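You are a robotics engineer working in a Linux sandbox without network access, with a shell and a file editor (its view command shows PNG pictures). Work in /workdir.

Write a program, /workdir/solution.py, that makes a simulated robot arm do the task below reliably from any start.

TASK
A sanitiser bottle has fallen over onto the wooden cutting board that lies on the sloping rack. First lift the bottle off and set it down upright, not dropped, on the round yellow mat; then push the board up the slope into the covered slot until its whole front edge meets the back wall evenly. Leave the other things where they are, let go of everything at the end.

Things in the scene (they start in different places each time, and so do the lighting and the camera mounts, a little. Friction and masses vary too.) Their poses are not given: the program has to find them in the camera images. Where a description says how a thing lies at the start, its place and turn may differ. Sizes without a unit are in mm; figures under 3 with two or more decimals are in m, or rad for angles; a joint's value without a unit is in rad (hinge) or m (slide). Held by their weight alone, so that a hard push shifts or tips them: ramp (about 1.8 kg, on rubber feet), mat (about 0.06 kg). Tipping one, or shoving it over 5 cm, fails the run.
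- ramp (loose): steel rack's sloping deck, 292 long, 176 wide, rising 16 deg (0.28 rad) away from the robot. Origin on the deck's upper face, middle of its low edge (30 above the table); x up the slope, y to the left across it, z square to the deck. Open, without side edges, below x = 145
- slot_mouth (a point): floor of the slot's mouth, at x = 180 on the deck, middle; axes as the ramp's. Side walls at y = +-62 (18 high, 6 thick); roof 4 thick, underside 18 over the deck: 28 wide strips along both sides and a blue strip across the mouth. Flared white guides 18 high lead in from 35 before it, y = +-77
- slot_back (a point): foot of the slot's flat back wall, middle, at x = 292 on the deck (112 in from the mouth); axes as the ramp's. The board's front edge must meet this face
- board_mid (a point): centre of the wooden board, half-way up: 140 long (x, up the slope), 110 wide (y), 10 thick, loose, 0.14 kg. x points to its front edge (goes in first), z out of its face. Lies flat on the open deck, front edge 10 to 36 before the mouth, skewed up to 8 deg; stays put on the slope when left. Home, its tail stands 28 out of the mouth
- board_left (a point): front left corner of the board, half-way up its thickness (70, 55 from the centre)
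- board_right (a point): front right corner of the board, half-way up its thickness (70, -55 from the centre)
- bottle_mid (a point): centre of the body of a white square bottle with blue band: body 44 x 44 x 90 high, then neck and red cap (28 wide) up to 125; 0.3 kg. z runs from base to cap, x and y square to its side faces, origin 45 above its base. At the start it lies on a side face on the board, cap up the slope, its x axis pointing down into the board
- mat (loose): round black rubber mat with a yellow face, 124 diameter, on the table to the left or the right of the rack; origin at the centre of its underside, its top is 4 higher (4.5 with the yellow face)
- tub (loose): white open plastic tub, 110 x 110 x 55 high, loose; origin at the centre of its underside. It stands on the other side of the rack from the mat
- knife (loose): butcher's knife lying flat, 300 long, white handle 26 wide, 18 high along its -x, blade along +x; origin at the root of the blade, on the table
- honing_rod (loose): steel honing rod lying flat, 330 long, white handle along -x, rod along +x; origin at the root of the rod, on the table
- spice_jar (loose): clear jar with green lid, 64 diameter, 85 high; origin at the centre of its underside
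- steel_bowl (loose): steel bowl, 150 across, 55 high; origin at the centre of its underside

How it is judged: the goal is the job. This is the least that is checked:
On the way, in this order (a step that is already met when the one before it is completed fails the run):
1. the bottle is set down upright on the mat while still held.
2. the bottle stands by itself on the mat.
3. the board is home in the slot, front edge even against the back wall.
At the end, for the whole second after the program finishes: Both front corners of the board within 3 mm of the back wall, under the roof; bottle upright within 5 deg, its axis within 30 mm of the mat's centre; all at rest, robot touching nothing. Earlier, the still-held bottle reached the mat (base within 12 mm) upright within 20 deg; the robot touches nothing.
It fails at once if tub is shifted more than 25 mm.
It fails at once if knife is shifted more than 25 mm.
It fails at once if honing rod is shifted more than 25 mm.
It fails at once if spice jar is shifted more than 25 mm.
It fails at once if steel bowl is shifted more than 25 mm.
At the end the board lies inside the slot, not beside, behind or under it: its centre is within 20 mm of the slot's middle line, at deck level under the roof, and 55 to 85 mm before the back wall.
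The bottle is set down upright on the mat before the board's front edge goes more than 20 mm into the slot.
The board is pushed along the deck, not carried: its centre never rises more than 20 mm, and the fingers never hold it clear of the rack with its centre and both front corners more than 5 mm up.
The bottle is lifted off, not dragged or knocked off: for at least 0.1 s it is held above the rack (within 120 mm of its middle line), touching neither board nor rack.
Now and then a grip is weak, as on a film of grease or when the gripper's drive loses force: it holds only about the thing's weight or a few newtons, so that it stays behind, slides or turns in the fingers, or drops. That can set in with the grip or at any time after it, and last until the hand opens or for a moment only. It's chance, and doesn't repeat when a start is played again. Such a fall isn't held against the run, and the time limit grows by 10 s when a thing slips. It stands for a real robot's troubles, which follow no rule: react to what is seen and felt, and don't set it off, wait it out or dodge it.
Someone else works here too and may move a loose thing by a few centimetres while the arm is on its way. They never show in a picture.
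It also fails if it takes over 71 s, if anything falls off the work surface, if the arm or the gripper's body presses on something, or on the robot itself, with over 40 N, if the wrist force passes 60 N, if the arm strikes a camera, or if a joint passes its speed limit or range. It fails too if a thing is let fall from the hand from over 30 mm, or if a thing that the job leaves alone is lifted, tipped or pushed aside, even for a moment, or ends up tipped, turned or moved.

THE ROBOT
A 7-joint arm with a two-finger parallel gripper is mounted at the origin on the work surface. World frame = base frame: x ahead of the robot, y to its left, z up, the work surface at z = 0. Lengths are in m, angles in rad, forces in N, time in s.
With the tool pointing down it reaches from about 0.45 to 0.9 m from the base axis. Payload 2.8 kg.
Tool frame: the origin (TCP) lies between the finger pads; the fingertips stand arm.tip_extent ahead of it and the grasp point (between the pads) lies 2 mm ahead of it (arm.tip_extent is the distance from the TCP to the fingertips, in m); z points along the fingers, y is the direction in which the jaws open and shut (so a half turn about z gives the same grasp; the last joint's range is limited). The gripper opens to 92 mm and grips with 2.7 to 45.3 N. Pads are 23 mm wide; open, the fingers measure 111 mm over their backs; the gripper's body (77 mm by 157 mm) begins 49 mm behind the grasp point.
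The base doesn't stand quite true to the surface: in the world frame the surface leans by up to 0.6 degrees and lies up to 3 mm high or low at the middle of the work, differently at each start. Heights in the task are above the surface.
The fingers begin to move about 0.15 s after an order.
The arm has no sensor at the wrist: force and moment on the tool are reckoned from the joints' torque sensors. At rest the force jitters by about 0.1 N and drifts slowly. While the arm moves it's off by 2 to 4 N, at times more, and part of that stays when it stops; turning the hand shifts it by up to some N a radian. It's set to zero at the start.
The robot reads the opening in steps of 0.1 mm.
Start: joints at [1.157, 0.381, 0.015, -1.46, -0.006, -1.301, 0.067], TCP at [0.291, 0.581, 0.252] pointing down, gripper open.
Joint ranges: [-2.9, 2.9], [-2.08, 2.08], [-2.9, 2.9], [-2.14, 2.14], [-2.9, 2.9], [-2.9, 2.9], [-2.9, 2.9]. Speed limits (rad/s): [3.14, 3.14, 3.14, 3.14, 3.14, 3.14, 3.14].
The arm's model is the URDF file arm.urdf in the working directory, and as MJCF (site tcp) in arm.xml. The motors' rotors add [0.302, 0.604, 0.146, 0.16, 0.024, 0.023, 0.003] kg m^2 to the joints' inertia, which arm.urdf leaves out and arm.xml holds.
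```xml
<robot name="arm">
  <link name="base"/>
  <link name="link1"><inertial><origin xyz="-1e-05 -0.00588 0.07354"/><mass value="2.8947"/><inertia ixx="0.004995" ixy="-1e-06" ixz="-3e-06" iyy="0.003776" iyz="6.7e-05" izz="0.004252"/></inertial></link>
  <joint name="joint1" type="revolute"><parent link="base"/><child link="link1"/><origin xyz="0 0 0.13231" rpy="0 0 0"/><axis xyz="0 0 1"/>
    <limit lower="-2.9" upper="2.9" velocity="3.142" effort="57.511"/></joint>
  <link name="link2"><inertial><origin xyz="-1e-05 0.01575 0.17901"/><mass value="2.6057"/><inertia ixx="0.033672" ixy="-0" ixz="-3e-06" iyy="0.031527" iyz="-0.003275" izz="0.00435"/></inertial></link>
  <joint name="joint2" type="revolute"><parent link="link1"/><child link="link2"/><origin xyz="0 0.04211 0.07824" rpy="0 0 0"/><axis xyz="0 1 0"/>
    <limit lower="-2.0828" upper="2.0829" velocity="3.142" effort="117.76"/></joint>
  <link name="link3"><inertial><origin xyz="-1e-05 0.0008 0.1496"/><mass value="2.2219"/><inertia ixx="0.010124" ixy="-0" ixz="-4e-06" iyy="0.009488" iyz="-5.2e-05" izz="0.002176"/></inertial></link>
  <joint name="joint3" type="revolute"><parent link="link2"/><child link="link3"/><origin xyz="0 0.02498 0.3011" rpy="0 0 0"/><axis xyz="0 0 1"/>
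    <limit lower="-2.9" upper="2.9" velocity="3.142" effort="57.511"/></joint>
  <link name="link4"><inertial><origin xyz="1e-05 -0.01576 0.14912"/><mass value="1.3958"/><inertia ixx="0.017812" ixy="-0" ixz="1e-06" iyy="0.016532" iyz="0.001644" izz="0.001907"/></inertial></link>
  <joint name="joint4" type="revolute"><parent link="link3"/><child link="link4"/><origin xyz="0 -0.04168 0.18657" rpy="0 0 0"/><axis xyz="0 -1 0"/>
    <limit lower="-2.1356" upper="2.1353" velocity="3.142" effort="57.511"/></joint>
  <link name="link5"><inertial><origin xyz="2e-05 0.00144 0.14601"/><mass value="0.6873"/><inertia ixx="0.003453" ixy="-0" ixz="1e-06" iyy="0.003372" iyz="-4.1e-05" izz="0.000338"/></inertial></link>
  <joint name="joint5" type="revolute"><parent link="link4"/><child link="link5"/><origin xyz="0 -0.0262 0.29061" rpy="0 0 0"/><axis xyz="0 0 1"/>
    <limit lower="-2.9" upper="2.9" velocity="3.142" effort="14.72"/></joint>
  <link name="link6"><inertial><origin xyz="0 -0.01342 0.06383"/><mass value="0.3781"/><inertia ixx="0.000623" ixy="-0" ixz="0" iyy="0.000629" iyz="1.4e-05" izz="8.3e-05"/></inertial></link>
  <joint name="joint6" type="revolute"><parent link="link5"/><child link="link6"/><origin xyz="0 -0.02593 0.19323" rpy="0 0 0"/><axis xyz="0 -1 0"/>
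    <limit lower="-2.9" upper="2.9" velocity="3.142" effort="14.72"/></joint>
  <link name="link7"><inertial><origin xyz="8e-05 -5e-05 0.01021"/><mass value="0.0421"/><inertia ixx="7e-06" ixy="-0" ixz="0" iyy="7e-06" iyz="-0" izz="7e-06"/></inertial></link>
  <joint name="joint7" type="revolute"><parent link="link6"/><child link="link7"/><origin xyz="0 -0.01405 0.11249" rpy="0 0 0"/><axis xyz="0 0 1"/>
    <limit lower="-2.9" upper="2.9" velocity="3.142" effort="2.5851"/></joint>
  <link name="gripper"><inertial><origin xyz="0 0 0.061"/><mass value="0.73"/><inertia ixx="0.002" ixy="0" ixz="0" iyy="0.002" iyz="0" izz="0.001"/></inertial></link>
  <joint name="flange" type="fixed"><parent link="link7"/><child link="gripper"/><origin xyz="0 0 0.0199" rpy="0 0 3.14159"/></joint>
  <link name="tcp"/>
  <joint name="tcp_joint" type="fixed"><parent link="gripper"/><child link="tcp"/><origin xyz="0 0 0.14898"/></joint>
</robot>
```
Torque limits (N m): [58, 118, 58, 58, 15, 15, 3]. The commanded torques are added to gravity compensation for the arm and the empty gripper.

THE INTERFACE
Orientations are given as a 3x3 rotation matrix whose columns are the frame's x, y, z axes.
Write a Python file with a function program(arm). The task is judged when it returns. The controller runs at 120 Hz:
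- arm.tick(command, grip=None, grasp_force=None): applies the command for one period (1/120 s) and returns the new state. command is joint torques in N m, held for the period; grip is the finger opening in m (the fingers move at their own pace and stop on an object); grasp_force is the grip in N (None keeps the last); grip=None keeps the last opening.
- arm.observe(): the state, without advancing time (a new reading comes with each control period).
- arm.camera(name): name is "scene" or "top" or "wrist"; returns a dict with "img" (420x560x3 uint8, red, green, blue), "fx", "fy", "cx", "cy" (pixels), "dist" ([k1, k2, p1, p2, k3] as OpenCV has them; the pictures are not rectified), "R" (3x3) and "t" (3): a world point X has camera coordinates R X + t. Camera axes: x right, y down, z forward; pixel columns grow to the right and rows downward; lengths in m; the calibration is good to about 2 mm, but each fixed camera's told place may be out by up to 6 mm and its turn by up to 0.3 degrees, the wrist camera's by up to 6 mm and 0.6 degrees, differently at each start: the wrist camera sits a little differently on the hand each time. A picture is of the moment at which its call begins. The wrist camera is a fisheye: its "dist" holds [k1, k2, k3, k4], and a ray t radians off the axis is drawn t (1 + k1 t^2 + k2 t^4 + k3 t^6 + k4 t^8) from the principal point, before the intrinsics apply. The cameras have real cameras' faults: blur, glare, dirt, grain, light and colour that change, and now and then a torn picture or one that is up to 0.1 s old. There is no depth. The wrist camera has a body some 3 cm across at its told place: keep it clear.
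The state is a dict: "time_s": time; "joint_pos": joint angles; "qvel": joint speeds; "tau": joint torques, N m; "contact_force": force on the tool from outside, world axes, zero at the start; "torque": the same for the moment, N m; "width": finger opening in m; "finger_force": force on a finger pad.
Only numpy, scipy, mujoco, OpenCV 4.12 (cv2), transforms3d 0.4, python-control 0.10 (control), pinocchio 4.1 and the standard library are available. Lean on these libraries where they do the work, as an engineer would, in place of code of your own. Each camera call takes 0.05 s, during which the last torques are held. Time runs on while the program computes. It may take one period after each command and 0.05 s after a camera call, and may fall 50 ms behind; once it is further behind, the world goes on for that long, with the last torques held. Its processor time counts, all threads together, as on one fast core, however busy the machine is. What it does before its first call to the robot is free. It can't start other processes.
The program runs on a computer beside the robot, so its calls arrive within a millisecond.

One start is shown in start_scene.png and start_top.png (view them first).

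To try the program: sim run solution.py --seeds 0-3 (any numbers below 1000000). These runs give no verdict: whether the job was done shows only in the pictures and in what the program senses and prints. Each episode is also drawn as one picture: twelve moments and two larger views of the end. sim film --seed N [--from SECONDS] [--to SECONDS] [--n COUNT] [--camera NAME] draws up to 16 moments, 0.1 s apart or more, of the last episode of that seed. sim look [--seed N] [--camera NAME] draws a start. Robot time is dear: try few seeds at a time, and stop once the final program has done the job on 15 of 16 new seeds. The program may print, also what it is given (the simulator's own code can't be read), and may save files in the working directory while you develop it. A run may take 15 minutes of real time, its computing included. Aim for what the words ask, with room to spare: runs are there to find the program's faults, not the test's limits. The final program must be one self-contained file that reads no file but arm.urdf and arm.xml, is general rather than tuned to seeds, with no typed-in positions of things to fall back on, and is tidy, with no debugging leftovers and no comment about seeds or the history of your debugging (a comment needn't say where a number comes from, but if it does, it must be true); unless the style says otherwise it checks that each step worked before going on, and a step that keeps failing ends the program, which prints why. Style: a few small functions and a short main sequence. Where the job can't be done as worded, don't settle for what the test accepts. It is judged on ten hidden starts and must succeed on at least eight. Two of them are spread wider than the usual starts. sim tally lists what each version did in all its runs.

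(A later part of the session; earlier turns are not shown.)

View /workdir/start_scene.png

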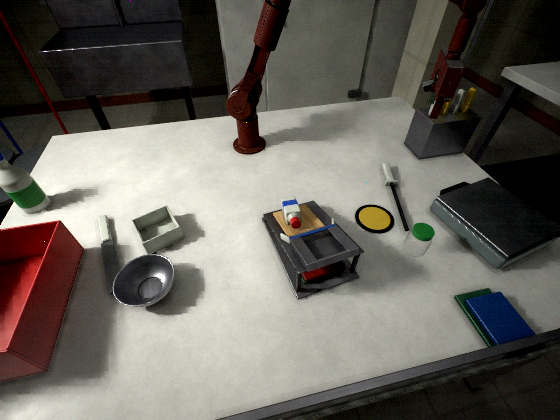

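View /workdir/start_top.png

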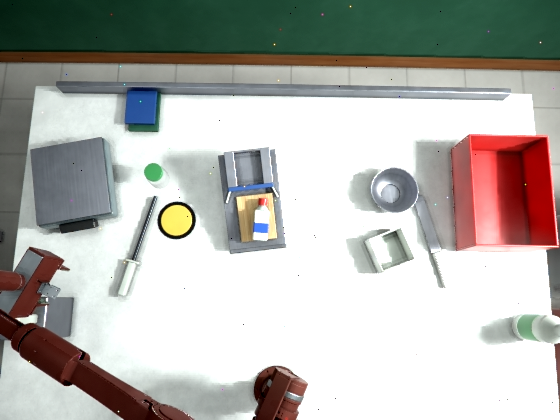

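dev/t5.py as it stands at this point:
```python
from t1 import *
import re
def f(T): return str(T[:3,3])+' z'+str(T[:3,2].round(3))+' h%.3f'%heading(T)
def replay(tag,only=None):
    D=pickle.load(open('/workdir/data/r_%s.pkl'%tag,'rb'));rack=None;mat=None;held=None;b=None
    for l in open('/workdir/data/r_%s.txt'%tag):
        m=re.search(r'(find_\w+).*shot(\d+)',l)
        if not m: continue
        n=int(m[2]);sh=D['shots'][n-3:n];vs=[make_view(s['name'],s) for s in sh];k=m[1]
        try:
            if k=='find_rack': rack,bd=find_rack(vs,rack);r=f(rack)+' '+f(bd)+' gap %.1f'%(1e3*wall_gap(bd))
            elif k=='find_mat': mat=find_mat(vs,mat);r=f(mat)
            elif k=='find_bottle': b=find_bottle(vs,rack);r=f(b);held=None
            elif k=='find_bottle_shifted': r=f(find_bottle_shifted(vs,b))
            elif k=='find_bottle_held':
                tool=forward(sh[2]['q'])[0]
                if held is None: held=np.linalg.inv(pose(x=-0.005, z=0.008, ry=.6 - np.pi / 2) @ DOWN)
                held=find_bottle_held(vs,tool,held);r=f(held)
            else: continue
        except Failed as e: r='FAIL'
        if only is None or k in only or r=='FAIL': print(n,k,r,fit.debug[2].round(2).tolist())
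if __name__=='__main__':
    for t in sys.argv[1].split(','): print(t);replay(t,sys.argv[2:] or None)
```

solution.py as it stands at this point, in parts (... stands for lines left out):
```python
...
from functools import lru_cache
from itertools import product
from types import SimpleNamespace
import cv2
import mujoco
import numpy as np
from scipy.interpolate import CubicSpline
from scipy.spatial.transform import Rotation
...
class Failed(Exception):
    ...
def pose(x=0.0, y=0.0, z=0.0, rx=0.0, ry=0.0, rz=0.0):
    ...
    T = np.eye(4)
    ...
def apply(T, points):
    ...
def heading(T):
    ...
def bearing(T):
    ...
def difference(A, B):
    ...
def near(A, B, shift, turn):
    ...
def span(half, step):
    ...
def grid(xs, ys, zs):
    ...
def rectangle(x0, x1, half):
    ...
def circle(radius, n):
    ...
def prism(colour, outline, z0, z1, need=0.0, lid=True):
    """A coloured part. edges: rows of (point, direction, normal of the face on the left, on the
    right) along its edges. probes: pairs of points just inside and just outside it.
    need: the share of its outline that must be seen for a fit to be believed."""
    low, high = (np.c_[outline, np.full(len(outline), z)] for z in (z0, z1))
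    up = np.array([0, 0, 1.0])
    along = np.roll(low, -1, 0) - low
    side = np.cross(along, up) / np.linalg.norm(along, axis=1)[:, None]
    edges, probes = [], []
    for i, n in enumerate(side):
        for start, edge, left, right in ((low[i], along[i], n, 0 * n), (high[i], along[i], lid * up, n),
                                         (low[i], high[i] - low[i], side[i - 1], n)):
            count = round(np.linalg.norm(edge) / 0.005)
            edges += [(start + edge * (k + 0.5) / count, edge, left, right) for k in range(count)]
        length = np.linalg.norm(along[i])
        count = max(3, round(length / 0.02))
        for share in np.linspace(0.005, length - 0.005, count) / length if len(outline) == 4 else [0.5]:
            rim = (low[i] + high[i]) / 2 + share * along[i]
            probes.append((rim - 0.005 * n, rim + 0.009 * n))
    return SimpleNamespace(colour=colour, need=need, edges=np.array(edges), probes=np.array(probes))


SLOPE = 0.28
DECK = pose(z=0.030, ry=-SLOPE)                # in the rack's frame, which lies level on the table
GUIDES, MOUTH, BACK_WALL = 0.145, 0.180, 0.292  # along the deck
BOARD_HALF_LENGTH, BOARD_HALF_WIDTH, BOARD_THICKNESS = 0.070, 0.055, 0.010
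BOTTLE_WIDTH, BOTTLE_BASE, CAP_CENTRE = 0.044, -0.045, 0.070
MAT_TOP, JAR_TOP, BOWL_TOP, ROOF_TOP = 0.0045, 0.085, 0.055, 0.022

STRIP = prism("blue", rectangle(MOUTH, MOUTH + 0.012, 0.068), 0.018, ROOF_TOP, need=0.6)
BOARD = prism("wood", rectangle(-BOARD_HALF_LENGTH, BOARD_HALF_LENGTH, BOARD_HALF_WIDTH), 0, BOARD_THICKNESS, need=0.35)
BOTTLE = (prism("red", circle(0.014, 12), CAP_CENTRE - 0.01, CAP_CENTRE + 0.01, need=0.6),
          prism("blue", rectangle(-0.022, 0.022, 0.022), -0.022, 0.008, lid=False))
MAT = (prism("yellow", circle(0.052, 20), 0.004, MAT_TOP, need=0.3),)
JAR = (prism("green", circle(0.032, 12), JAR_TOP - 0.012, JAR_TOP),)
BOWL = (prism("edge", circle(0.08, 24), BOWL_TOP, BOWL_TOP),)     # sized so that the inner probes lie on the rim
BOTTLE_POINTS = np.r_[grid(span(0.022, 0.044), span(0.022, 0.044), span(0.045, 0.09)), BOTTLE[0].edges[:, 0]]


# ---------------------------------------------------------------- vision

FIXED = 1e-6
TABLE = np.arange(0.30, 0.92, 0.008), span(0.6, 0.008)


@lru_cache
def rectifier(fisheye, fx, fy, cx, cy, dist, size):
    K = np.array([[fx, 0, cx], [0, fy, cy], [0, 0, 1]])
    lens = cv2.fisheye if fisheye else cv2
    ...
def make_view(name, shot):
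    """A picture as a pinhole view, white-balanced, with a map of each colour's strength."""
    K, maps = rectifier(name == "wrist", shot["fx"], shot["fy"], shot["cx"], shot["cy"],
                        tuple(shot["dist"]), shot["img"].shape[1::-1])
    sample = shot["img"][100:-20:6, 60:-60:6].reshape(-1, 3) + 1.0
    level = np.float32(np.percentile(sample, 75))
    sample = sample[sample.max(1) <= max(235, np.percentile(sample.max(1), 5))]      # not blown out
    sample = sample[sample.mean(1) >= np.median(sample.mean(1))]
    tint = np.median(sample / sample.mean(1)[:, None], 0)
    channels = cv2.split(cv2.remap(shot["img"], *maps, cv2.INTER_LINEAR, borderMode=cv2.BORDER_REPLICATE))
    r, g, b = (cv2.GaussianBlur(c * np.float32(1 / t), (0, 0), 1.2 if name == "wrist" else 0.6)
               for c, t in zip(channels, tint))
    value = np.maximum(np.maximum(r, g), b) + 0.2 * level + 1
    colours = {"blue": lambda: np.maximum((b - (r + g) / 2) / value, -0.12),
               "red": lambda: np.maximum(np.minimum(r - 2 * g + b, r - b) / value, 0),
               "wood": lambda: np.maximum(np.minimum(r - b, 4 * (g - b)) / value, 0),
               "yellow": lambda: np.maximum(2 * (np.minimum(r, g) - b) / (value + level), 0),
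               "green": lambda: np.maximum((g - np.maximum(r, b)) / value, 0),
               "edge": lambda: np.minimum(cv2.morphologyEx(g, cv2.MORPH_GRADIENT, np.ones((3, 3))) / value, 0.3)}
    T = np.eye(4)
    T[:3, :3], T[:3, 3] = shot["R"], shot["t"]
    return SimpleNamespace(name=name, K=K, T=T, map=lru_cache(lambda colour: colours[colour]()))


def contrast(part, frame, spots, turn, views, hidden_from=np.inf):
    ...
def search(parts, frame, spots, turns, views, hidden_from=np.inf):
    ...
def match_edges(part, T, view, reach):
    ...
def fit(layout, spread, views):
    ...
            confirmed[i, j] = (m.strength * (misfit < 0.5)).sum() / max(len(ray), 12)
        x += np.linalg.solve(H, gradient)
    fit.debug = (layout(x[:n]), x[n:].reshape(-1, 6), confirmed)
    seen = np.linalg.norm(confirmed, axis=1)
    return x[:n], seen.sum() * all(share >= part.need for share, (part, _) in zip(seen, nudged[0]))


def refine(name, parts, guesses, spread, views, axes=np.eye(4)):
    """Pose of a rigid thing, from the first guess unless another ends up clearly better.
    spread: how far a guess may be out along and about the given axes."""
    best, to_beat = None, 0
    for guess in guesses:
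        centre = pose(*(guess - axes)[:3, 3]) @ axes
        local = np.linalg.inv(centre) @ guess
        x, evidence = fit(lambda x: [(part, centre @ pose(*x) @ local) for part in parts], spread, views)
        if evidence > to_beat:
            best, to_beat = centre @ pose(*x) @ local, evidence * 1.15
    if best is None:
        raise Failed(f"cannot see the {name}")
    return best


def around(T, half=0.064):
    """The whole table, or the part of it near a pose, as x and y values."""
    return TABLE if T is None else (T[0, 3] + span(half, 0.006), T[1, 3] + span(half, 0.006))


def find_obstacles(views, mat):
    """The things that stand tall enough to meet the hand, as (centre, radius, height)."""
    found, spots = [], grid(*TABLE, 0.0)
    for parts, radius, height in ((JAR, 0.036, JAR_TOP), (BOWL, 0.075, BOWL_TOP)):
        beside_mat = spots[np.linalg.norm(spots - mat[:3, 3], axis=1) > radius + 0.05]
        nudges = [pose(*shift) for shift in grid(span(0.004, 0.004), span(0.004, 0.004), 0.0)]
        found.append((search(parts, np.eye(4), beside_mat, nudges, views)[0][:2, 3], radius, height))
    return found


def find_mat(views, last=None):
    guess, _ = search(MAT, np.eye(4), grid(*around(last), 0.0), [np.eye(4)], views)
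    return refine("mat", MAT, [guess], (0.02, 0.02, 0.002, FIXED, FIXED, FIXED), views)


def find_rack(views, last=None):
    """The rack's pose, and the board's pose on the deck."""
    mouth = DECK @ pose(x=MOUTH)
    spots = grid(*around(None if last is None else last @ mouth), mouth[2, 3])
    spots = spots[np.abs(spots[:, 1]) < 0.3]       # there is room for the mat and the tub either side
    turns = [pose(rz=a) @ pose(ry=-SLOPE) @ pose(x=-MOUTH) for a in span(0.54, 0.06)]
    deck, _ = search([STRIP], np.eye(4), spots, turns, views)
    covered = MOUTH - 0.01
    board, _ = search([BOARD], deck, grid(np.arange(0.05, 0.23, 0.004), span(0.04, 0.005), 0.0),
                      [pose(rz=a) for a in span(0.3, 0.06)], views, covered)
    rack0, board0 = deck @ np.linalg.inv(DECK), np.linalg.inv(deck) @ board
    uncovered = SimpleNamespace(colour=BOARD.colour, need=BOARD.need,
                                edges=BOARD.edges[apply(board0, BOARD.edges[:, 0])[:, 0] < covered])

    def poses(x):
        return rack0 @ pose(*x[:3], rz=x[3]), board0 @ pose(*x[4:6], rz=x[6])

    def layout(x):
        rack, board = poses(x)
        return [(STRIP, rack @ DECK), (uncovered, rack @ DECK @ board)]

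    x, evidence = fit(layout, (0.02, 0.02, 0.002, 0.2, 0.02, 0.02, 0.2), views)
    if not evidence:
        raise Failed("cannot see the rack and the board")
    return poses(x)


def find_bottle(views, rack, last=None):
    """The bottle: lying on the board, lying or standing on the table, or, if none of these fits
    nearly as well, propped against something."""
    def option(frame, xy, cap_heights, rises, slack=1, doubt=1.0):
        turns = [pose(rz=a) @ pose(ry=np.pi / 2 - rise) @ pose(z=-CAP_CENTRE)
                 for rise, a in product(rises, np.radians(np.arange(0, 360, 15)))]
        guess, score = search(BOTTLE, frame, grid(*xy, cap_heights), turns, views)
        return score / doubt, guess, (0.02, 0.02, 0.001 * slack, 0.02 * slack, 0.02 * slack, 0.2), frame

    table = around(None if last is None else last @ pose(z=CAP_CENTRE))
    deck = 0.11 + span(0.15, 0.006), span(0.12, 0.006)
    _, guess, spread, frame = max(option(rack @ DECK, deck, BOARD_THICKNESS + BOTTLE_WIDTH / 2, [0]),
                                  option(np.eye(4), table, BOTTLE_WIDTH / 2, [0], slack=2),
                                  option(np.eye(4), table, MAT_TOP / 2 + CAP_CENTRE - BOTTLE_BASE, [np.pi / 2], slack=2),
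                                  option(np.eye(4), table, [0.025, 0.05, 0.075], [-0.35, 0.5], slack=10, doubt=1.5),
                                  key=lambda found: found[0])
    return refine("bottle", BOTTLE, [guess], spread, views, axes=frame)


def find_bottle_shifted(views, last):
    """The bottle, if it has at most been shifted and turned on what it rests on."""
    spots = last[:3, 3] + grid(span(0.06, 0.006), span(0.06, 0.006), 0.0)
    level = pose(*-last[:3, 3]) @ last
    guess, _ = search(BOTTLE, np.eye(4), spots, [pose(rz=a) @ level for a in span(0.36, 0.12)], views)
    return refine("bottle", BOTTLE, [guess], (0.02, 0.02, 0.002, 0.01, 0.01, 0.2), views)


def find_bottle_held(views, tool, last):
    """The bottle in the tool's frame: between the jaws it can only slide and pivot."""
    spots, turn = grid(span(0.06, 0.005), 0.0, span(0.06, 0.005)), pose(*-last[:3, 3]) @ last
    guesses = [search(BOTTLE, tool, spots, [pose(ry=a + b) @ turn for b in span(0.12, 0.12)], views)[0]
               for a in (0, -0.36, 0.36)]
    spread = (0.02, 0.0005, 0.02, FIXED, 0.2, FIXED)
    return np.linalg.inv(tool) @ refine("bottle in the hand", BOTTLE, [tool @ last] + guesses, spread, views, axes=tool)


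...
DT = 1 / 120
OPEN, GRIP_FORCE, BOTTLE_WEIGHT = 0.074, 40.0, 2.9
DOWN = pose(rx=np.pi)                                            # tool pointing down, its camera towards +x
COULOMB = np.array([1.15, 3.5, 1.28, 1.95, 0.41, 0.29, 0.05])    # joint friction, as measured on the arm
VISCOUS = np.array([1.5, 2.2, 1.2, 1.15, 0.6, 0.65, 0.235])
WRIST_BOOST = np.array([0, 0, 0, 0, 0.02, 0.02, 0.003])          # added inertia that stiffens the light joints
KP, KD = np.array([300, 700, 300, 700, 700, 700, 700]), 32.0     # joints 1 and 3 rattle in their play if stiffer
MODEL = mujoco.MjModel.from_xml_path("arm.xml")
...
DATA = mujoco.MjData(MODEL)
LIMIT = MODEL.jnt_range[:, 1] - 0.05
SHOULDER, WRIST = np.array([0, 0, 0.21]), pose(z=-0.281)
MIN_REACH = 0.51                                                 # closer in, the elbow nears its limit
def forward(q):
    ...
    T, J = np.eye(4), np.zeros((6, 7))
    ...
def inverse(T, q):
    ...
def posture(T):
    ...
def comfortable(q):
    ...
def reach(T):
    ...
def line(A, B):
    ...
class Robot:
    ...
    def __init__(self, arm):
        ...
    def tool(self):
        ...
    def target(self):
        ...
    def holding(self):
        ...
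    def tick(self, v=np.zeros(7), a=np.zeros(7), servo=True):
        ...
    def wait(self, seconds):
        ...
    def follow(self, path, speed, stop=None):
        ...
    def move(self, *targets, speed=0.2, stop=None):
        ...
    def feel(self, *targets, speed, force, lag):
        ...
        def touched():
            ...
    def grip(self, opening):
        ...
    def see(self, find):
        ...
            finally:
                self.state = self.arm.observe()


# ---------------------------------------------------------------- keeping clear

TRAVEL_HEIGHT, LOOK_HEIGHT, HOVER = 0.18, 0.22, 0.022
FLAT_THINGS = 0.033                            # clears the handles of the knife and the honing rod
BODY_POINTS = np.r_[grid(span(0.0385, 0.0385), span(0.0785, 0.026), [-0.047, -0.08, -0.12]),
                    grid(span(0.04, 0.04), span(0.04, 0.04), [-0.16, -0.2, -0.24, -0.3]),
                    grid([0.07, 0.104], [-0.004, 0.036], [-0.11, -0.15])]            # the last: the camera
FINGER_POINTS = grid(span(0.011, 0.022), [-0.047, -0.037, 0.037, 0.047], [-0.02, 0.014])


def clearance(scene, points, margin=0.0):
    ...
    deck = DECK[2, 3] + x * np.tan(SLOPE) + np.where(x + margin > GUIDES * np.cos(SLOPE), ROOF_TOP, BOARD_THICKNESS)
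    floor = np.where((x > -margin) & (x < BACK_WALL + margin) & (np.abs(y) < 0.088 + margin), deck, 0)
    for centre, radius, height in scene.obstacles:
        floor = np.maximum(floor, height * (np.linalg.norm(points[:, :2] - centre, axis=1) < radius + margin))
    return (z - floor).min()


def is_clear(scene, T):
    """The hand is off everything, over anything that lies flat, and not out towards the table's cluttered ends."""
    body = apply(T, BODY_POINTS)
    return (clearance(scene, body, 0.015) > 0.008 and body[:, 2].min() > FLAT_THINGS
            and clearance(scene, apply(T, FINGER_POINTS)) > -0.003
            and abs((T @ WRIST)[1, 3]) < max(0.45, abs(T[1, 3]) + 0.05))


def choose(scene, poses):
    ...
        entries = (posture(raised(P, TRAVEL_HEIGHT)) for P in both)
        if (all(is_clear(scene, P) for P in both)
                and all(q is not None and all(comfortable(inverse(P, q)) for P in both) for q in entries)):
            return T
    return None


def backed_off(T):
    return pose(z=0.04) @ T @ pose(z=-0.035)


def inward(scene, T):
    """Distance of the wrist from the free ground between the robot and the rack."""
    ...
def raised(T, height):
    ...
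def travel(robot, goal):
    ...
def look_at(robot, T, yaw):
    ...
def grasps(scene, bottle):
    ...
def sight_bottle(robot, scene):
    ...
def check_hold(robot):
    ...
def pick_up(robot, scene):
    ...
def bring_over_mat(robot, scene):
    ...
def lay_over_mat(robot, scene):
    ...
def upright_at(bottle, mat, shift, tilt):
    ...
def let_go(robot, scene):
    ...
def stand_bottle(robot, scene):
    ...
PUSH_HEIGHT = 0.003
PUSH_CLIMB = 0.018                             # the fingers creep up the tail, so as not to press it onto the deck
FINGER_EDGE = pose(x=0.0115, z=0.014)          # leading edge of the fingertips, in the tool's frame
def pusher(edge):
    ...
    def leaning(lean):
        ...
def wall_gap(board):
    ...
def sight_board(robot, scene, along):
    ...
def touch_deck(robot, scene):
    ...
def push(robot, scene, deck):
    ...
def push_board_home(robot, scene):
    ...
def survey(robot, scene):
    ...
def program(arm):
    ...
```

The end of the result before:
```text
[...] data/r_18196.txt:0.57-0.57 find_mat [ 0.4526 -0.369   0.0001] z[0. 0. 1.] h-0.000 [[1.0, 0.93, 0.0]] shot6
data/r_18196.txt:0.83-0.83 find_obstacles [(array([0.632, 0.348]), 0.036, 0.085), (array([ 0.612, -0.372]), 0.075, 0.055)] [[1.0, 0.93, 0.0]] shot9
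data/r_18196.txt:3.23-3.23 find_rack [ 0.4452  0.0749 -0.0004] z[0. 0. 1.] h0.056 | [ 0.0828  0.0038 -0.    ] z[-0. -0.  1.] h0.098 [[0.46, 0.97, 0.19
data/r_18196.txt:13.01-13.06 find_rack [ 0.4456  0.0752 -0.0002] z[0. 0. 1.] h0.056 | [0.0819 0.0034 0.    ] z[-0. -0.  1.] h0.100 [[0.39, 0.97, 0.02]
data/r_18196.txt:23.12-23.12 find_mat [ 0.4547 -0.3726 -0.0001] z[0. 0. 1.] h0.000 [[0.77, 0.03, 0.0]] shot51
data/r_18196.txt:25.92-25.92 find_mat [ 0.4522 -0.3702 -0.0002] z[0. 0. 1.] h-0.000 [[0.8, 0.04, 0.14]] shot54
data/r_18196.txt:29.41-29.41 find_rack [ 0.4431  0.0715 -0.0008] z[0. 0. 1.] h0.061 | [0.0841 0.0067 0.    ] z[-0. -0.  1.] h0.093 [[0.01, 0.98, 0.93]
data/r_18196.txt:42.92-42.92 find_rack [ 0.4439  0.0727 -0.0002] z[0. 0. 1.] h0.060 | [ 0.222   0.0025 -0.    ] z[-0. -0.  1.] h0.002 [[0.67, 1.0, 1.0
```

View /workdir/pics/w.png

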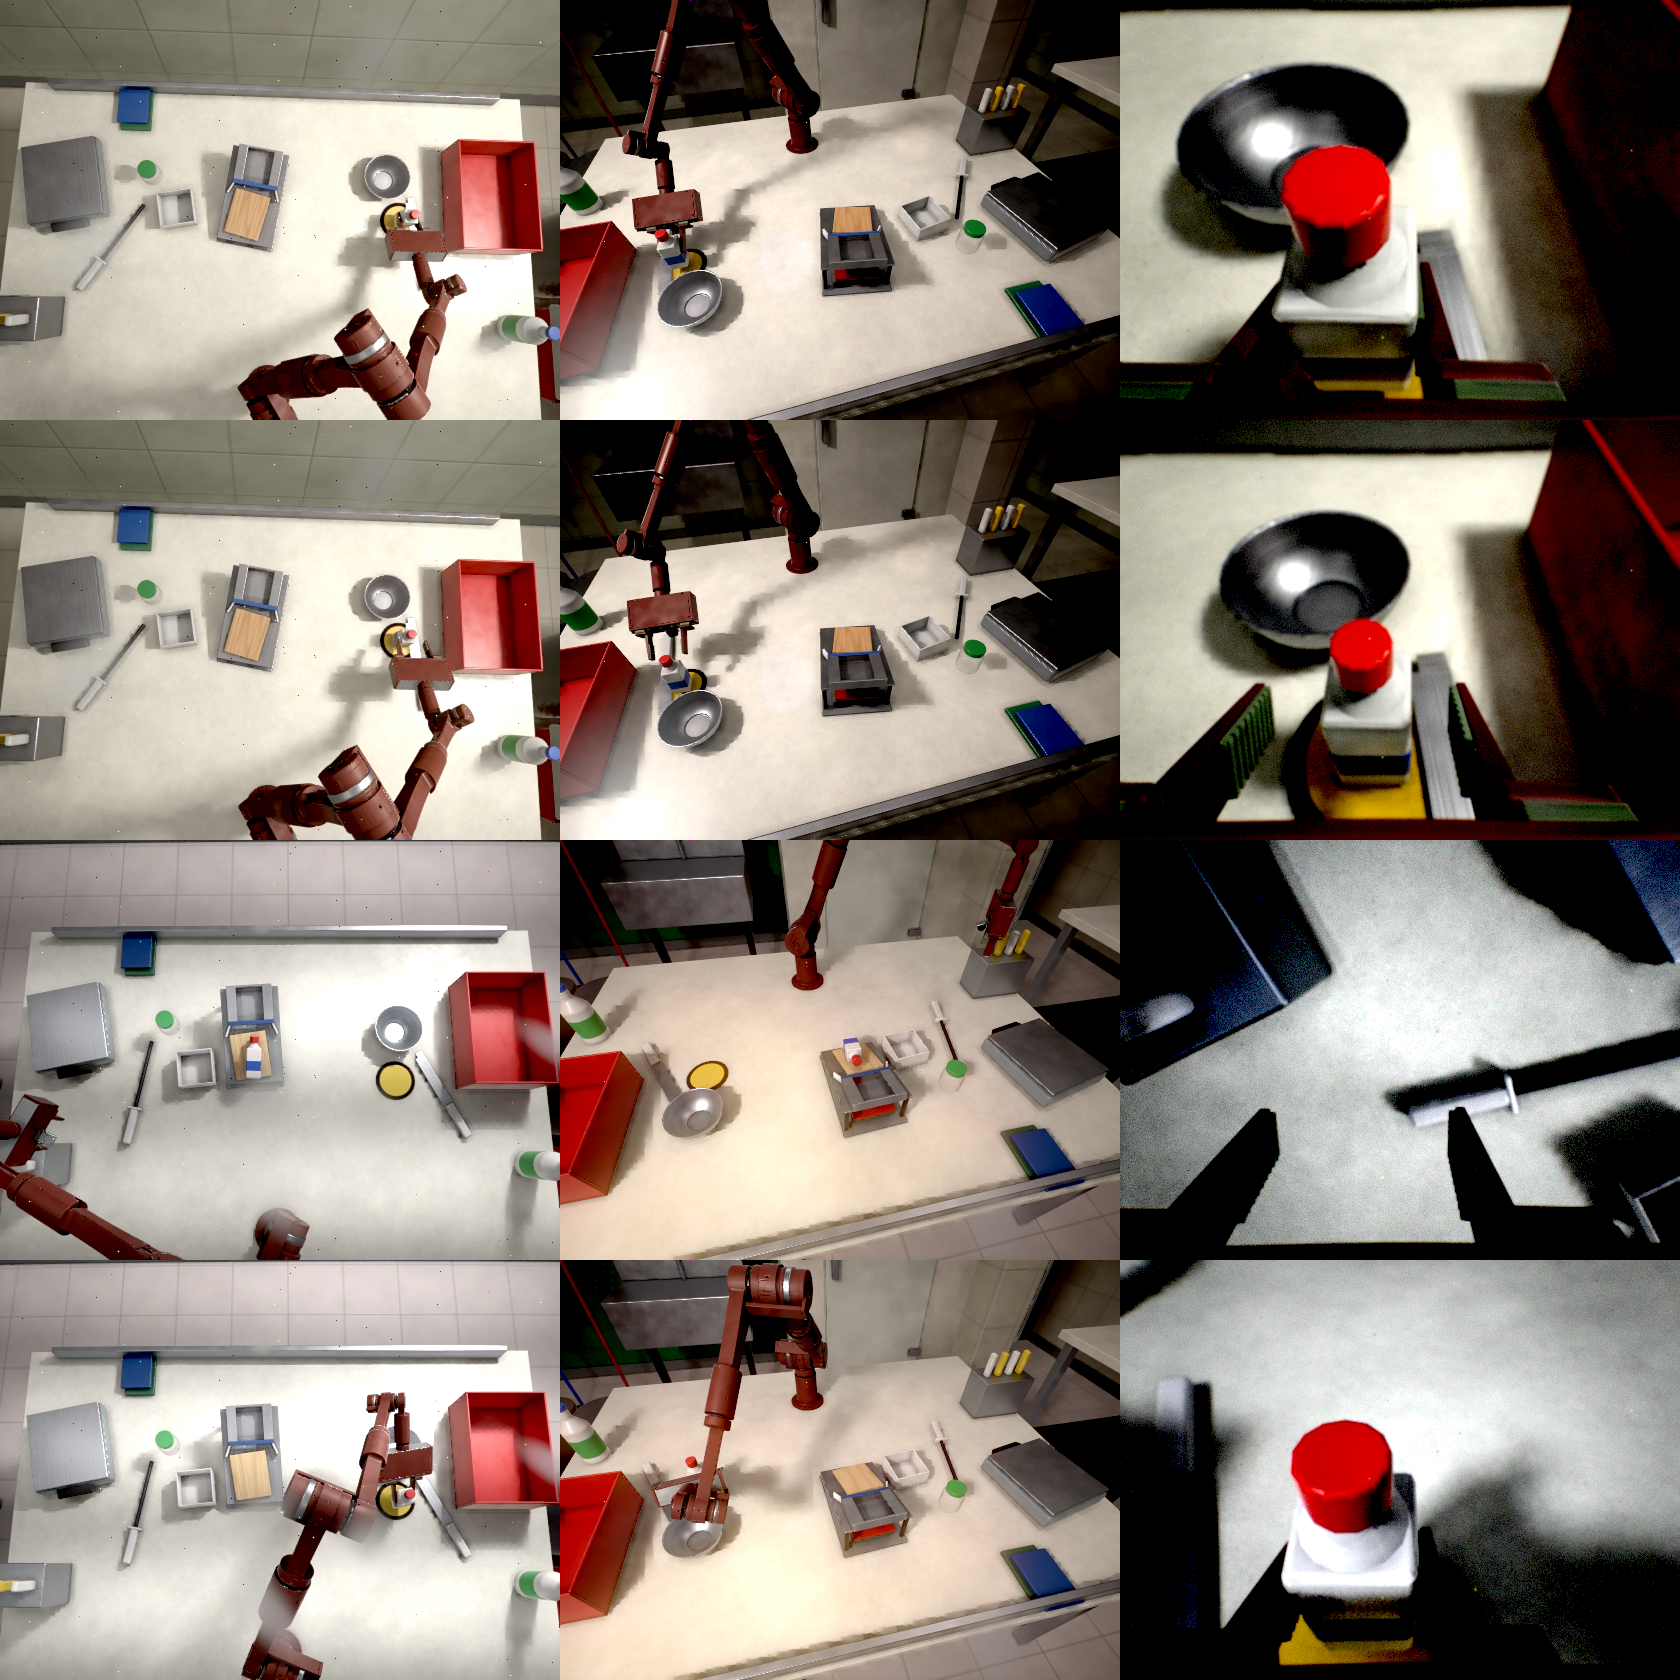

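```bash
cd /workdir; python - <<'E'
s=open('solution.py').read()
def rep(a,b):
    global s
    assert a in s,a
    s=s.replace(a,b)
rep('''MAT = (prism("yellow", circle(0.052, 20), 0.004, MAT_TOP, need=0.3),)''','''MAT = (prism("yellow", circle(0.052, 20), 0.004, MAT_TOP, need=0.1),
       prism("dark", circle(0.062, 24), 0.0, 0.004, need=0.2))''')
rep('''               "edge": lambda''','''               "dark": lambda: 0.5 * level / (value + 0.3 * level),
               "edge": lambda''')
a=s.index('def refine(');b=s.index('def around(')
s=s[:a]+'''def refine(name, parts, guesses, views):
    """Pose of a rigid thing, from the first guess unless a later one ends up clearly better.
    A guess is (pose, how far it may be out along and about some axes, those axes)."""
    best, to_beat = None, 0
    for guess, spread, axes in guesses:
        centre = pose(*(guess - axes)[:3, 3]) @ axes
        local = np.linalg.inv(centre) @ guess
        x, evidence = fit(lambda x: [(part, centre @ pose(*x) @ local) for part in parts], spread, views)
        if evidence > to_beat:
            best, to_beat = centre @ pose(*x) @ local, evidence * 1.15
    if best is None:
        raise Failed(f"cannot see the {name}")
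    return best


'''+s[b:]
rep('''MAT, [guess], (0.02, 0.02, 0.002, FIXED, FIXED, FIXED), views)''','''MAT, [(guess, (0.02, 0.02, 0.002, FIXED, FIXED, FIXED), WORLD)], views)''')
rep('''BOTTLE, [guess], (0.02, 0.02, 0.002, 0.01, 0.01, 0.2), views)''','''BOTTLE, [(guess, (0.02, 0.02, 0.002, 0.01, 0.01, 0.2), WORLD)], views)''')
rep('''    return np.linalg.inv(tool) @ refine("bottle in the hand", BOTTLE, [tool @ last] + guesses, spread, views, axes=tool)''','''    bottle = refine("bottle in the hand", BOTTLE, [(T, spread, tool) for T in [tool @ last] + guesses], views)
    return np.linalg.inv(tool) @ bottle''')
a=s.index('def find_bottle(');b=s.index('def find_bottle_shifted')
s=s[:a]+'''def find_bottle(views, rack, last=None):
    """The bottle: lying on the board, lying or standing on the table, or propped against something."""
    def option(frame, xy, cap_heights, rise, slack):
        turns = [pose(rz=a) @ pose(ry=np.pi / 2 - rise) @ pose(z=-CAP_CENTRE) for a in span(np.pi, np.pi / 12)]
        guess, score = search(BOTTLE, frame, grid(*xy, cap_heights), turns, views)
        return score, (guess, (0.02, 0.02, 0.001 * slack, 0.02 * slack, 0.02 * slack, 0.2), frame)

    table = around(None if last is None else last @ pose(z=CAP_CENTRE))
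    deck = 0.11 + span(0.15, 0.006), span(0.12, 0.006)
    options = [option(rack @ DECK, deck, BOARD_THICKNESS + BOTTLE_WIDTH / 2, 0, 1),
               option(WORLD, table, BOTTLE_WIDTH / 2, 0, 2),
               option(WORLD, table, MAT_TOP / 2 + CAP_CENTRE - BOTTLE_BASE, np.pi / 2, 2)]
    for rise in (0.25, 0.55, -0.25):
        cap_height = max(BOTTLE_WIDTH / 2 * np.cos(rise) + (CAP_CENTRE - BOTTLE_BASE) * np.sin(rise), 0.018)
        options.append(option(WORLD, table, cap_height, rise, 5))
    best = max(score for score, _ in options)
    return refine("bottle", BOTTLE, [guess for score, guess in options if score > 0.6 * best], views)


'''+s[b:]
s=s.replace("search(parts, np.eye(4), beside_mat","search(parts, WORLD, beside_mat").replace("search(MAT, np.eye(4), grid(*around(last), 0.0), [np.eye(4)]","search(MAT, WORLD, grid(*around(last), 0.0), [WORLD]").replace("search([STRIP], np.eye(4)","search([STRIP], WORLD").replace("search(BOTTLE, np.eye(4)","search(BOTTLE, WORLD")
rep("FIXED = 1e-6\n","WORLD, FIXED = np.eye(4), 1e-6\n")
a=s.index('def is_clear(');b=s.index('def backed_off')
s=s[:a]+'''def is_clear(scene, T, caution):
    """The hand is off everything, over anything that lies flat, and not out among the bins and
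    blocks at the table's ends. The margins grow with caution, from 0 to 1."""
    body = apply(T, BODY_POINTS)
    outermost = np.abs(body[body[:, 2] < TRAVEL_HEIGHT, 1]).max(initial=0)
    return (clearance(scene, body, 0.005 + 0.01 * caution) > 0.002 + 0.006 * caution
            and clearance(scene, apply(T, FINGER_POINTS)) > -0.003 and body[:, 2].min() > FLAT_THINGS
            and outermost < max(WORK_HALF_WIDTH, abs(T[1, 3]) + 0.1 - 0.07 * caution))


def choose(scene, poses):
    """The first tool pose that leaves the hand clear and can be reached from above, or None."""
    for caution, T in product((1, 0), poses):
        both = T, backed_off(T)
        entries = (posture(raised(P, TRAVEL_HEIGHT)) for P in both)
        if (all(is_clear(scene, P, caution) for P in both)
                and all(q is not None and all(comfortable(inverse(P, q)) for P in both) for q in entries)):
            return T
    return None


'''+s[b:]
rep("FLAT_THINGS = 0.033 ","WORK_HALF_WIDTH = 0.48\nFLAT_THINGS = 0.033 ")
open('solution.py','w').write(s)
E
python dev/kin.py; python dev/t5.py 15295,84210,18196,49788,27667,51700,57242,05859,85788 find_mat find_bottle | cut -c1-150; sim look --seed 21 --camera top
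```

```text
15295
6 find_mat [ 0.3745  0.3687 -0.0009] z[0. 0. 1.] h0.000 [[1.0, 0.98, 1.0], [1.0, 1.0, 0.48]]
12 find_bottle [0.492  0.0142 0.0797] z[0.959 0.036 0.282] h0.031 [[0.95, 1.0, 0.0], [0.81, 0.79, 0.0]]
18 find_bottle [0.4918 0.0151 0.0806] z[0.958 0.043 0.282] h0.006 [[0.18, 0.95, 0.69], [0.14, 0.81, 0.97]]
30 find_bottle [0.3642 0.4823 0.0306] z[-0.153  0.959  0.239] h1.931 [[0.95, 0.65, 0.8], [0.99, 0.6, 0.9]]
33 find_bottle [0.3644 0.482  0.0308] z[-0.155  0.96   0.235] h1.984 [[0.95, 0.65, 0.85], [0.99, 0.63, 0.97]]
36 find_bottle [0.3646 0.4818 0.0311] z[-0.155  0.96   0.234] h1.987 [[0.95, 0.65, 0.85], [0.99, 0.59, 0.9]]
39 find_bottle [0.3648 0.4804 0.0317] z[-0.153  0.958  0.244] h2.000 [[0.85, 0.6, 0.7], [1.0, 0.7, 1.0]]
45 find_bottle [0.3633 0.4818 0.0302] z[-0.158  0.955  0.252] h2.038 [[0.0, 0.12, 0.8], [0.79, 0.59, 0.72]]
48 find_bottle [0.3629 0.4814 0.0288] z[-0.165  0.958  0.236] h2.044 [[0.0, 0.08, 0.85], [0.78, 0.58, 0.76]]
54 find_bottle [0.3632 0.4816 0.0303] z[-0.16   0.955  0.248] h2.044 [[0.1, 0.84, 0.7], [0.96, 0.67, 0.84]]
57 find_bottle [0.3638 0.4817 0.0319] z[-0.142  0.957  0.253] h2.057 [[0.0, 0.8, 1.0], [0.98, 0.68, 0.82]]
63 find_bottle [0.3635 0.4818 0.0309] z[-0.156  0.954  0.255] h2.036 [[0.05, 0.8, 0.75], [0.96, 0.66, 0.81]]
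84210
6 find_mat [ 0.5342 -0.4133  0.0008] z[ 0. -0.  1.] h-0.000 [[0.7, 0.47, 0.0], [0.69, 0.42, 0.0]]
12 find_bottle [0.5111 0.0932 0.0831] z[ 0.944 -0.188  0.271] h-0.151 [[0.75, 1.0, 0.0], [0.0, 0.02, 0.0]]
18 find_bottle [0.5103 0.0921 0.083 ] z[ 0.945 -0.185  0.269] h-0.142 [[0.0, 1.0, 0.55], [0.66, 0.81, 1.0]]
30 find_bottle [ 0.5561 -0.4092  0.0486] z[0.016 0.02  1.   ] h1.703 [[1.0, 1.0, 1.0], [0.42, 0.88, 0.88]]
36 find_bottle [ 0.5557 -0.4107  0.0482] z[0.002 0.035 0.999] h1.291 [[1.0, 1.0, 1.0], [0.2, 0.41, 0.22]]
51 find_mat [ 0.536  -0.4125  0.0008] z[ 0. -0.  1.] h-0.000 [[0.41, 0.3, 0.0], [0.46, 0.34, 0.0]]
54 find_mat [ 0.5377 -0.413   0.0013] z[ 0. -0.  1.] h0.000 [[0.61, 0.12, 0.06], [0.57, 0.37, 0.13]]
54 find_bottle [ 0.5338 -0.4122  0.0486] z[0.024 0.019 1.   ] h-1.562 [[1.0, 1.0, 1.0], [0.04, 0.89, 0.73]]
18196
6 find_mat [ 0.4527 -0.3689 -0.0001] z[0. 0. 1.] h-0.000 [[1.0, 0.93, 0.0], [1.0, 0.83, 0.0]]
12 find_bottle [0.4963 0.0752 0.0782] z[ 0.961 -0.035  0.275] h0.035 [[1.0, 1.0, 0.0], [0.81, 0.77, 0.0]]
18 find_bottle [0.4972 0.0741 0.0777] z[ 0.961 -0.022  0.274] h0.062 [[0.1, 1.0, 0.8], [0.65, 0.75, 1.0]]
30 find_bottle [0.4963 0.0747 0.0774] z[ 0.962 -0.019  0.271] h0.050 [[0.11, 0.25, 0.35], [0.0, 0.75, 0.44]]
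36 find_bottle [0.4967 0.0732 0.0776] z[ 0.962 -0.011  0.274] h0.054 [[0.06, 1.0, 0.75], [0.64, 0.75, 1.0]]
51 find_mat [ 0.4528 -0.371   0.0002] z[0. 0. 1.] h0.000 [[0.76, 0.04, 0.05], [0.81, 0.21, 0.02]]
54 find_mat [ 0.4521 -0.3695  0.0001] z[ 0. -0.  1.] h-0.000 [[0.79, 0.14, 0.13], [0.95, 0.2, 0.14]]
54 find_bottle [ 0.4487 -0.3678  0.0469] z[ 0.007 -0.028  1.   ] h1.764 [[0.95, 0.8, 0.9], [0.28, 0.04, 0.68]]
49788
6 find_mat [ 0.5421 -0.3069  0.0004] z[0. 0. 1.] h0.000 [[0.73, 0.73, 0.0], [0.92, 0.77, 0.0]]
12 find_bottle [0.5177 0.085  0.0824] z[ 0.918 -0.282  0.278] h-0.153 [[1.0, 1.0, 0.0], [0.81, 1.0, 0.0]]
18 find_bottle [0.5174 0.0847 0.0841] z[ 0.919 -0.277  0.28 ] h-0.184 [[0.0, 1.0, 1.0], [0.62, 1.0, 0.74]]
30 find_bottle [ 0.6814 -0.139   0.0222] z[-0.965 -0.261 -0.038] h-0.287 [[0.69, 0.59, 0.0], [0.81, 0.73, 0.0]]
36 find_bottle [ 0.679  -0.1371  0.0224] z[-0.96  -0.279 -0.009] h-0.715 [[0.0, 0.83, 0.85], [0.0, 0.73, 0.77]]
51 find_mat [ 0.563  -0.2898  0.0002] z[-0. -0.  1.] h-0.000 [[0.11, 0.6, 0.0], [0.18, 0.51, 0.09]]
57 find_mat [ 0.5646 -0.2891  0.0006] z[-0. -0.  1.] h0.000 [[0.19, 0.55, 0.03], [0.26, 0.61, 0.25]]
60 find_mat [ 0.5638 -0.2882  0.0012] z[-0. -0.  1.] h-0.000 [[0.35, 0.55, 0.64], [0.43, 0.69, 0.5]]
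60 find_bottle [ 0.5608 -0.2912  0.0484] z[ 0.014 -0.003  1.   ] h1.893 [[1.0, 1.0, 0.7], [0.0, 0.55, 0.56]]
27667
6 find_mat [ 0.5222 -0.2482  0.0002] z[ 0. -0.  1.] h0.000 [[1.0, 0.77, 0.0], [1.0, 1.0, 0.0]]
9 find_bottle [0.5063 0.0044 0.081 ] z[ 0.873 -0.406  0.271] h-0.172 [[1.0, 1.0, 0.0], [1.0, 0.53, 0.0]]
15 find_bottle [0.5009 0.0042 0.0795] z[ 0.876 -0.4    0.269] h-0.196 [[0.0, 1.0, 1.0], [0.35, 0.57, 0.64]]
30 find_mat [ 0.5382 -0.2568 -0.0002] z[ 0. -0.  1.] h-0.000 [[0.68, 0.63, 0.0], [0.75, 0.77, 0.17]]
42 find_bottle [ 0.5403 -0.2613  0.0463] z[0.019 0.003 1.   ] h1.527 [[0.95, 0.71, 0.78], [0.04, 0.38, 0.41]]
45 find_bottle [ 0.5404 -0.2614  0.0463] z[0.019 0.004 1.   ] h-0.043 [[0.95, 0.71, 0.79], [0.04, 0.38, 0.4]]
48 find_bottle [ 0.5403 -0.2614  0.0463] z[0.019 0.003 1.   ] h-1.614 [[0.9, 0.71, 0.78], [0.04, 0.38, 0.41]]
54 find_bottle [ 0.54   -0.2623  0.0478] z[0.028 0.004 1.   ] h2.900 [[0.95, 0.64, 0.0], [0.04, 0.34, 0.43]]
57 find_bottle [ 0.5397 -0.2623  0.0478] z[0.03  0.003 1.   ] h1.316 [[0.95, 0.64, 0.0], [0.01, 0.25, 0.4]]
63 find_bottle [ 0.5388 -0.2618  0.0474] z[ 0.015 -0.008  1.   ] h-0.031 [[0.0, 0.3, 0.19], [0.08, 0.0, 0.0]]
66 find_bottle [ 0.5387 -0.2614  0.0473] z[ 0.015 -0.009  1.   ] h1.539 [[0.0, 0.3, 0.08], [0.09, 0.01, 0.0]]
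69 find_bottle [ 0.5388 -0.261   0.0472] z[ 0.014 -0.008  1.   ] h3.112 [[0.0, 0.25, 0.1], [0.16, 0.0, 0.0]]
72 find_bottle [ 0.5384 -0.2611  0.0471] z[ 0.015 -0.008  1.   ] h-1.604 [[0.0, 0.25, 0.2], [0.07, 0.02, 0.0]]
75 find_bottle [ 0.5387 -0.2607  0.0472] z[ 0.01  -0.015  1.   ] h1.471 [[0.0, 0.3, 0.18], [0.09, 0.0, 0.0]]
78 find_bottle [ 0.5387 -0.2618  0.0473] z[ 0.013 -0.009  1.   ] h-1.607 [[0.0, 0.3, 0.1], [0.02, 0.01, 0.0]]
81 find_bottle [ 0.5424 -0.2626  0.0477] z[-0.001  0.011  1.   ] h-2.912 [[0.0, 0.3, 0.0], [0.05, 0.0, 0.0]]
84 find_bottle [ 0.5426 -0.263   0.0477] z[-0.003  0.021  1.   ] h1.859 [[0.0, 0.25, 0.0], [0.15, 0.01, 0.0]]
87 find_bottle [ 0.5425 -0.2627  0.0477] z[-0.004  0.014  1.   ] h0.243 [[0.0, 0.35, 0.0], [0.08, 0.0, 0.0]]
51700
6 find_mat [ 0.4626 -0.3882 -0.0007] z[0. 0. 1.] h-0.000 [[0.06, 1.0, 0.0], [0.63, 0.92, 0.0]]
9 find_bottle [0.4871 0.0967 0.0771] z[ 0.926 -0.261  0.274] h-0.202 [[0.0, 1.0, 0.0], [0.03, 0.66, 0.0]]
15 find_bottle [0.4881 0.0955 0.0766] z[ 0.922 -0.267  0.279] h-0.192 [[0.0, 1.0, 1.0], [0.35, 1.0, 0.74]]
30 find_mat [ 0.4647 -0.3877 -0.0006] z[0. 0. 1.] h-0.000 [[0.0, 0.6, 0.02], [0.35, 0.64, 0.21]]
36 find_mat [ 0.4623 -0.3871 -0.0003] z[ 0. -0.  1.] h-0.000 [[0.06, 0.45, 0.0], [0.26, 0.58, 0.01]]
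39 find_mat [ 0.4644 -0.3859 -0.0011] z[-0.  0.  1.] h0.000 [[0.17, 0.6, 0.38], [0.63, 0.68, 0.44]]
39 find_bottle [ 0.4655 -0.3742  0.0459] z[ 0.014 -0.004  1.   ] h-0.226 [[0.86, 1.0, 0.53], [0.02, 0.59, 0.45]]
57242
6 find_mat [ 0.5175 -0.2458 -0.0011] z[0. 0. 1.] h0.000 [[1.0, 1.0, 0.0], [1.0, 0.89, 0.0]]
9 find_bottle [ 0.504  -0.0096  0.0764] z[0.947 0.168 0.273] h0.160 [[1.0, 1.0, 0.0], [0.78, 0.08, 0.0]]
15 find_bottle [ 0.501  -0.0098  0.0757] z[0.947 0.167 0.273] h0.195 [[0.15, 1.0, 0.7], [0.44, 0.75, 0.71]]
30 find_mat [ 0.5199 -0.2463 -0.0008] z[-0.  0.  1.] h0.000 [[0.51, 0.55, 0.23], [0.61, 0.53, 0.32]]
33 find_mat [ 0.5194 -0.2474 -0.0014] z[-0. -0.  1.] h0.000 [[0.88, 0.73, 0.55], [0.92, 0.63, 0.49]]
33 find_bottle [ 0.521  -0.2432  0.0462] z[-0.001 -0.002  1.   ] h2.999 [[1.0, 1.0, 0.78], [0.11, 0.46, 0.28]]
05859
6 find_mat [ 0.4188  0.2462 -0.0011] z[0. 0. 1.] h-0.000 [[1.0, 1.0, 0.45], [1.0, 1.0, 0.55]]
9 find_bottle [0.4898 0.0422 0.0803] z[ 0.961 -0.009  0.277] h0.094 [[0.95, 1.0, 0.0], [0.79, 0.26, 0.0]]
15 find_bottle [0.4879 0.045  0.0807] z[ 0.961 -0.016  0.278] h0.081 [[0.05, 1.0, 0.38], [0.5, 0.79, 0.8]]
30 find_mat [ 0.4268  0.26   -0.0013] z[0. 0. 1.] h0.000 [[0.9, 0.68, 0.39], [0.73, 0.76, 0.43]]
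36 find_mat [ 0.4271  0.2601 -0.0015] z[-0. -0.  1.] h0.000 [[0.59, 0.66, 0.26], [0.69, 0.73, 0.26]]
39 find_mat [ 0.4269  0.2606 -0.0016] z[0. 0. 1.] h0.000 [[0.93, 0.68, 0.63], [0.97, 0.71, 0.69]]
39 find_bottle [0.4246 0.2606 0.0455] z[-0.005  0.014  1.   ] h-2.795 [[1.0, 1.0, 0.96], [0.02, 0.54, 1.0]]
85788
6 find_mat [0.4529 0.3014 0.0005] z[ 0. -0.  1.] h-0.000 [[0.95, 1.0, 1.0], [1.0, 1.0, 0.66]]
9 find_bottle [ 0.529  -0.0137  0.0819] z[0.959 0.038 0.281] h0.114 [[0.95, 1.0, 0.0], [0.81, 0.81, 0.0]]
15 find_bottle [ 0.5278 -0.0164  0.0813] z[0.958 0.043 0.285] h0.113 [[0.22, 1.0, 0.96], [0.35, 0.81, 1.0]]
30 find_mat [ 0.433   0.2902 -0.0001] z[-0. -0.  1.] h-0.000 [[0.46, 0.52, 0.12], [0.49, 0.71, 0.17]]
36 find_mat [0.4326 0.2906 0.0004] z[-0. -0.  1.] h-0.000 [[0.47, 0.63, 0.04], [0.65, 0.73, 0.2]]
39 find_mat [0.4326 0.2909 0.    ] z[0. 0. 1.] h-0.000 [[0.85, 0.65, 0.65], [0.91, 0.79, 0.6]]
39 find_bottle [0.4325 0.2908 0.0469] z[-0.     0.011  1.   ] h0.345 [[0.95, 1.0, 0.94], [0.37, 0.52, 0.99]]
picture: /workdir/pics/look_15.png
```

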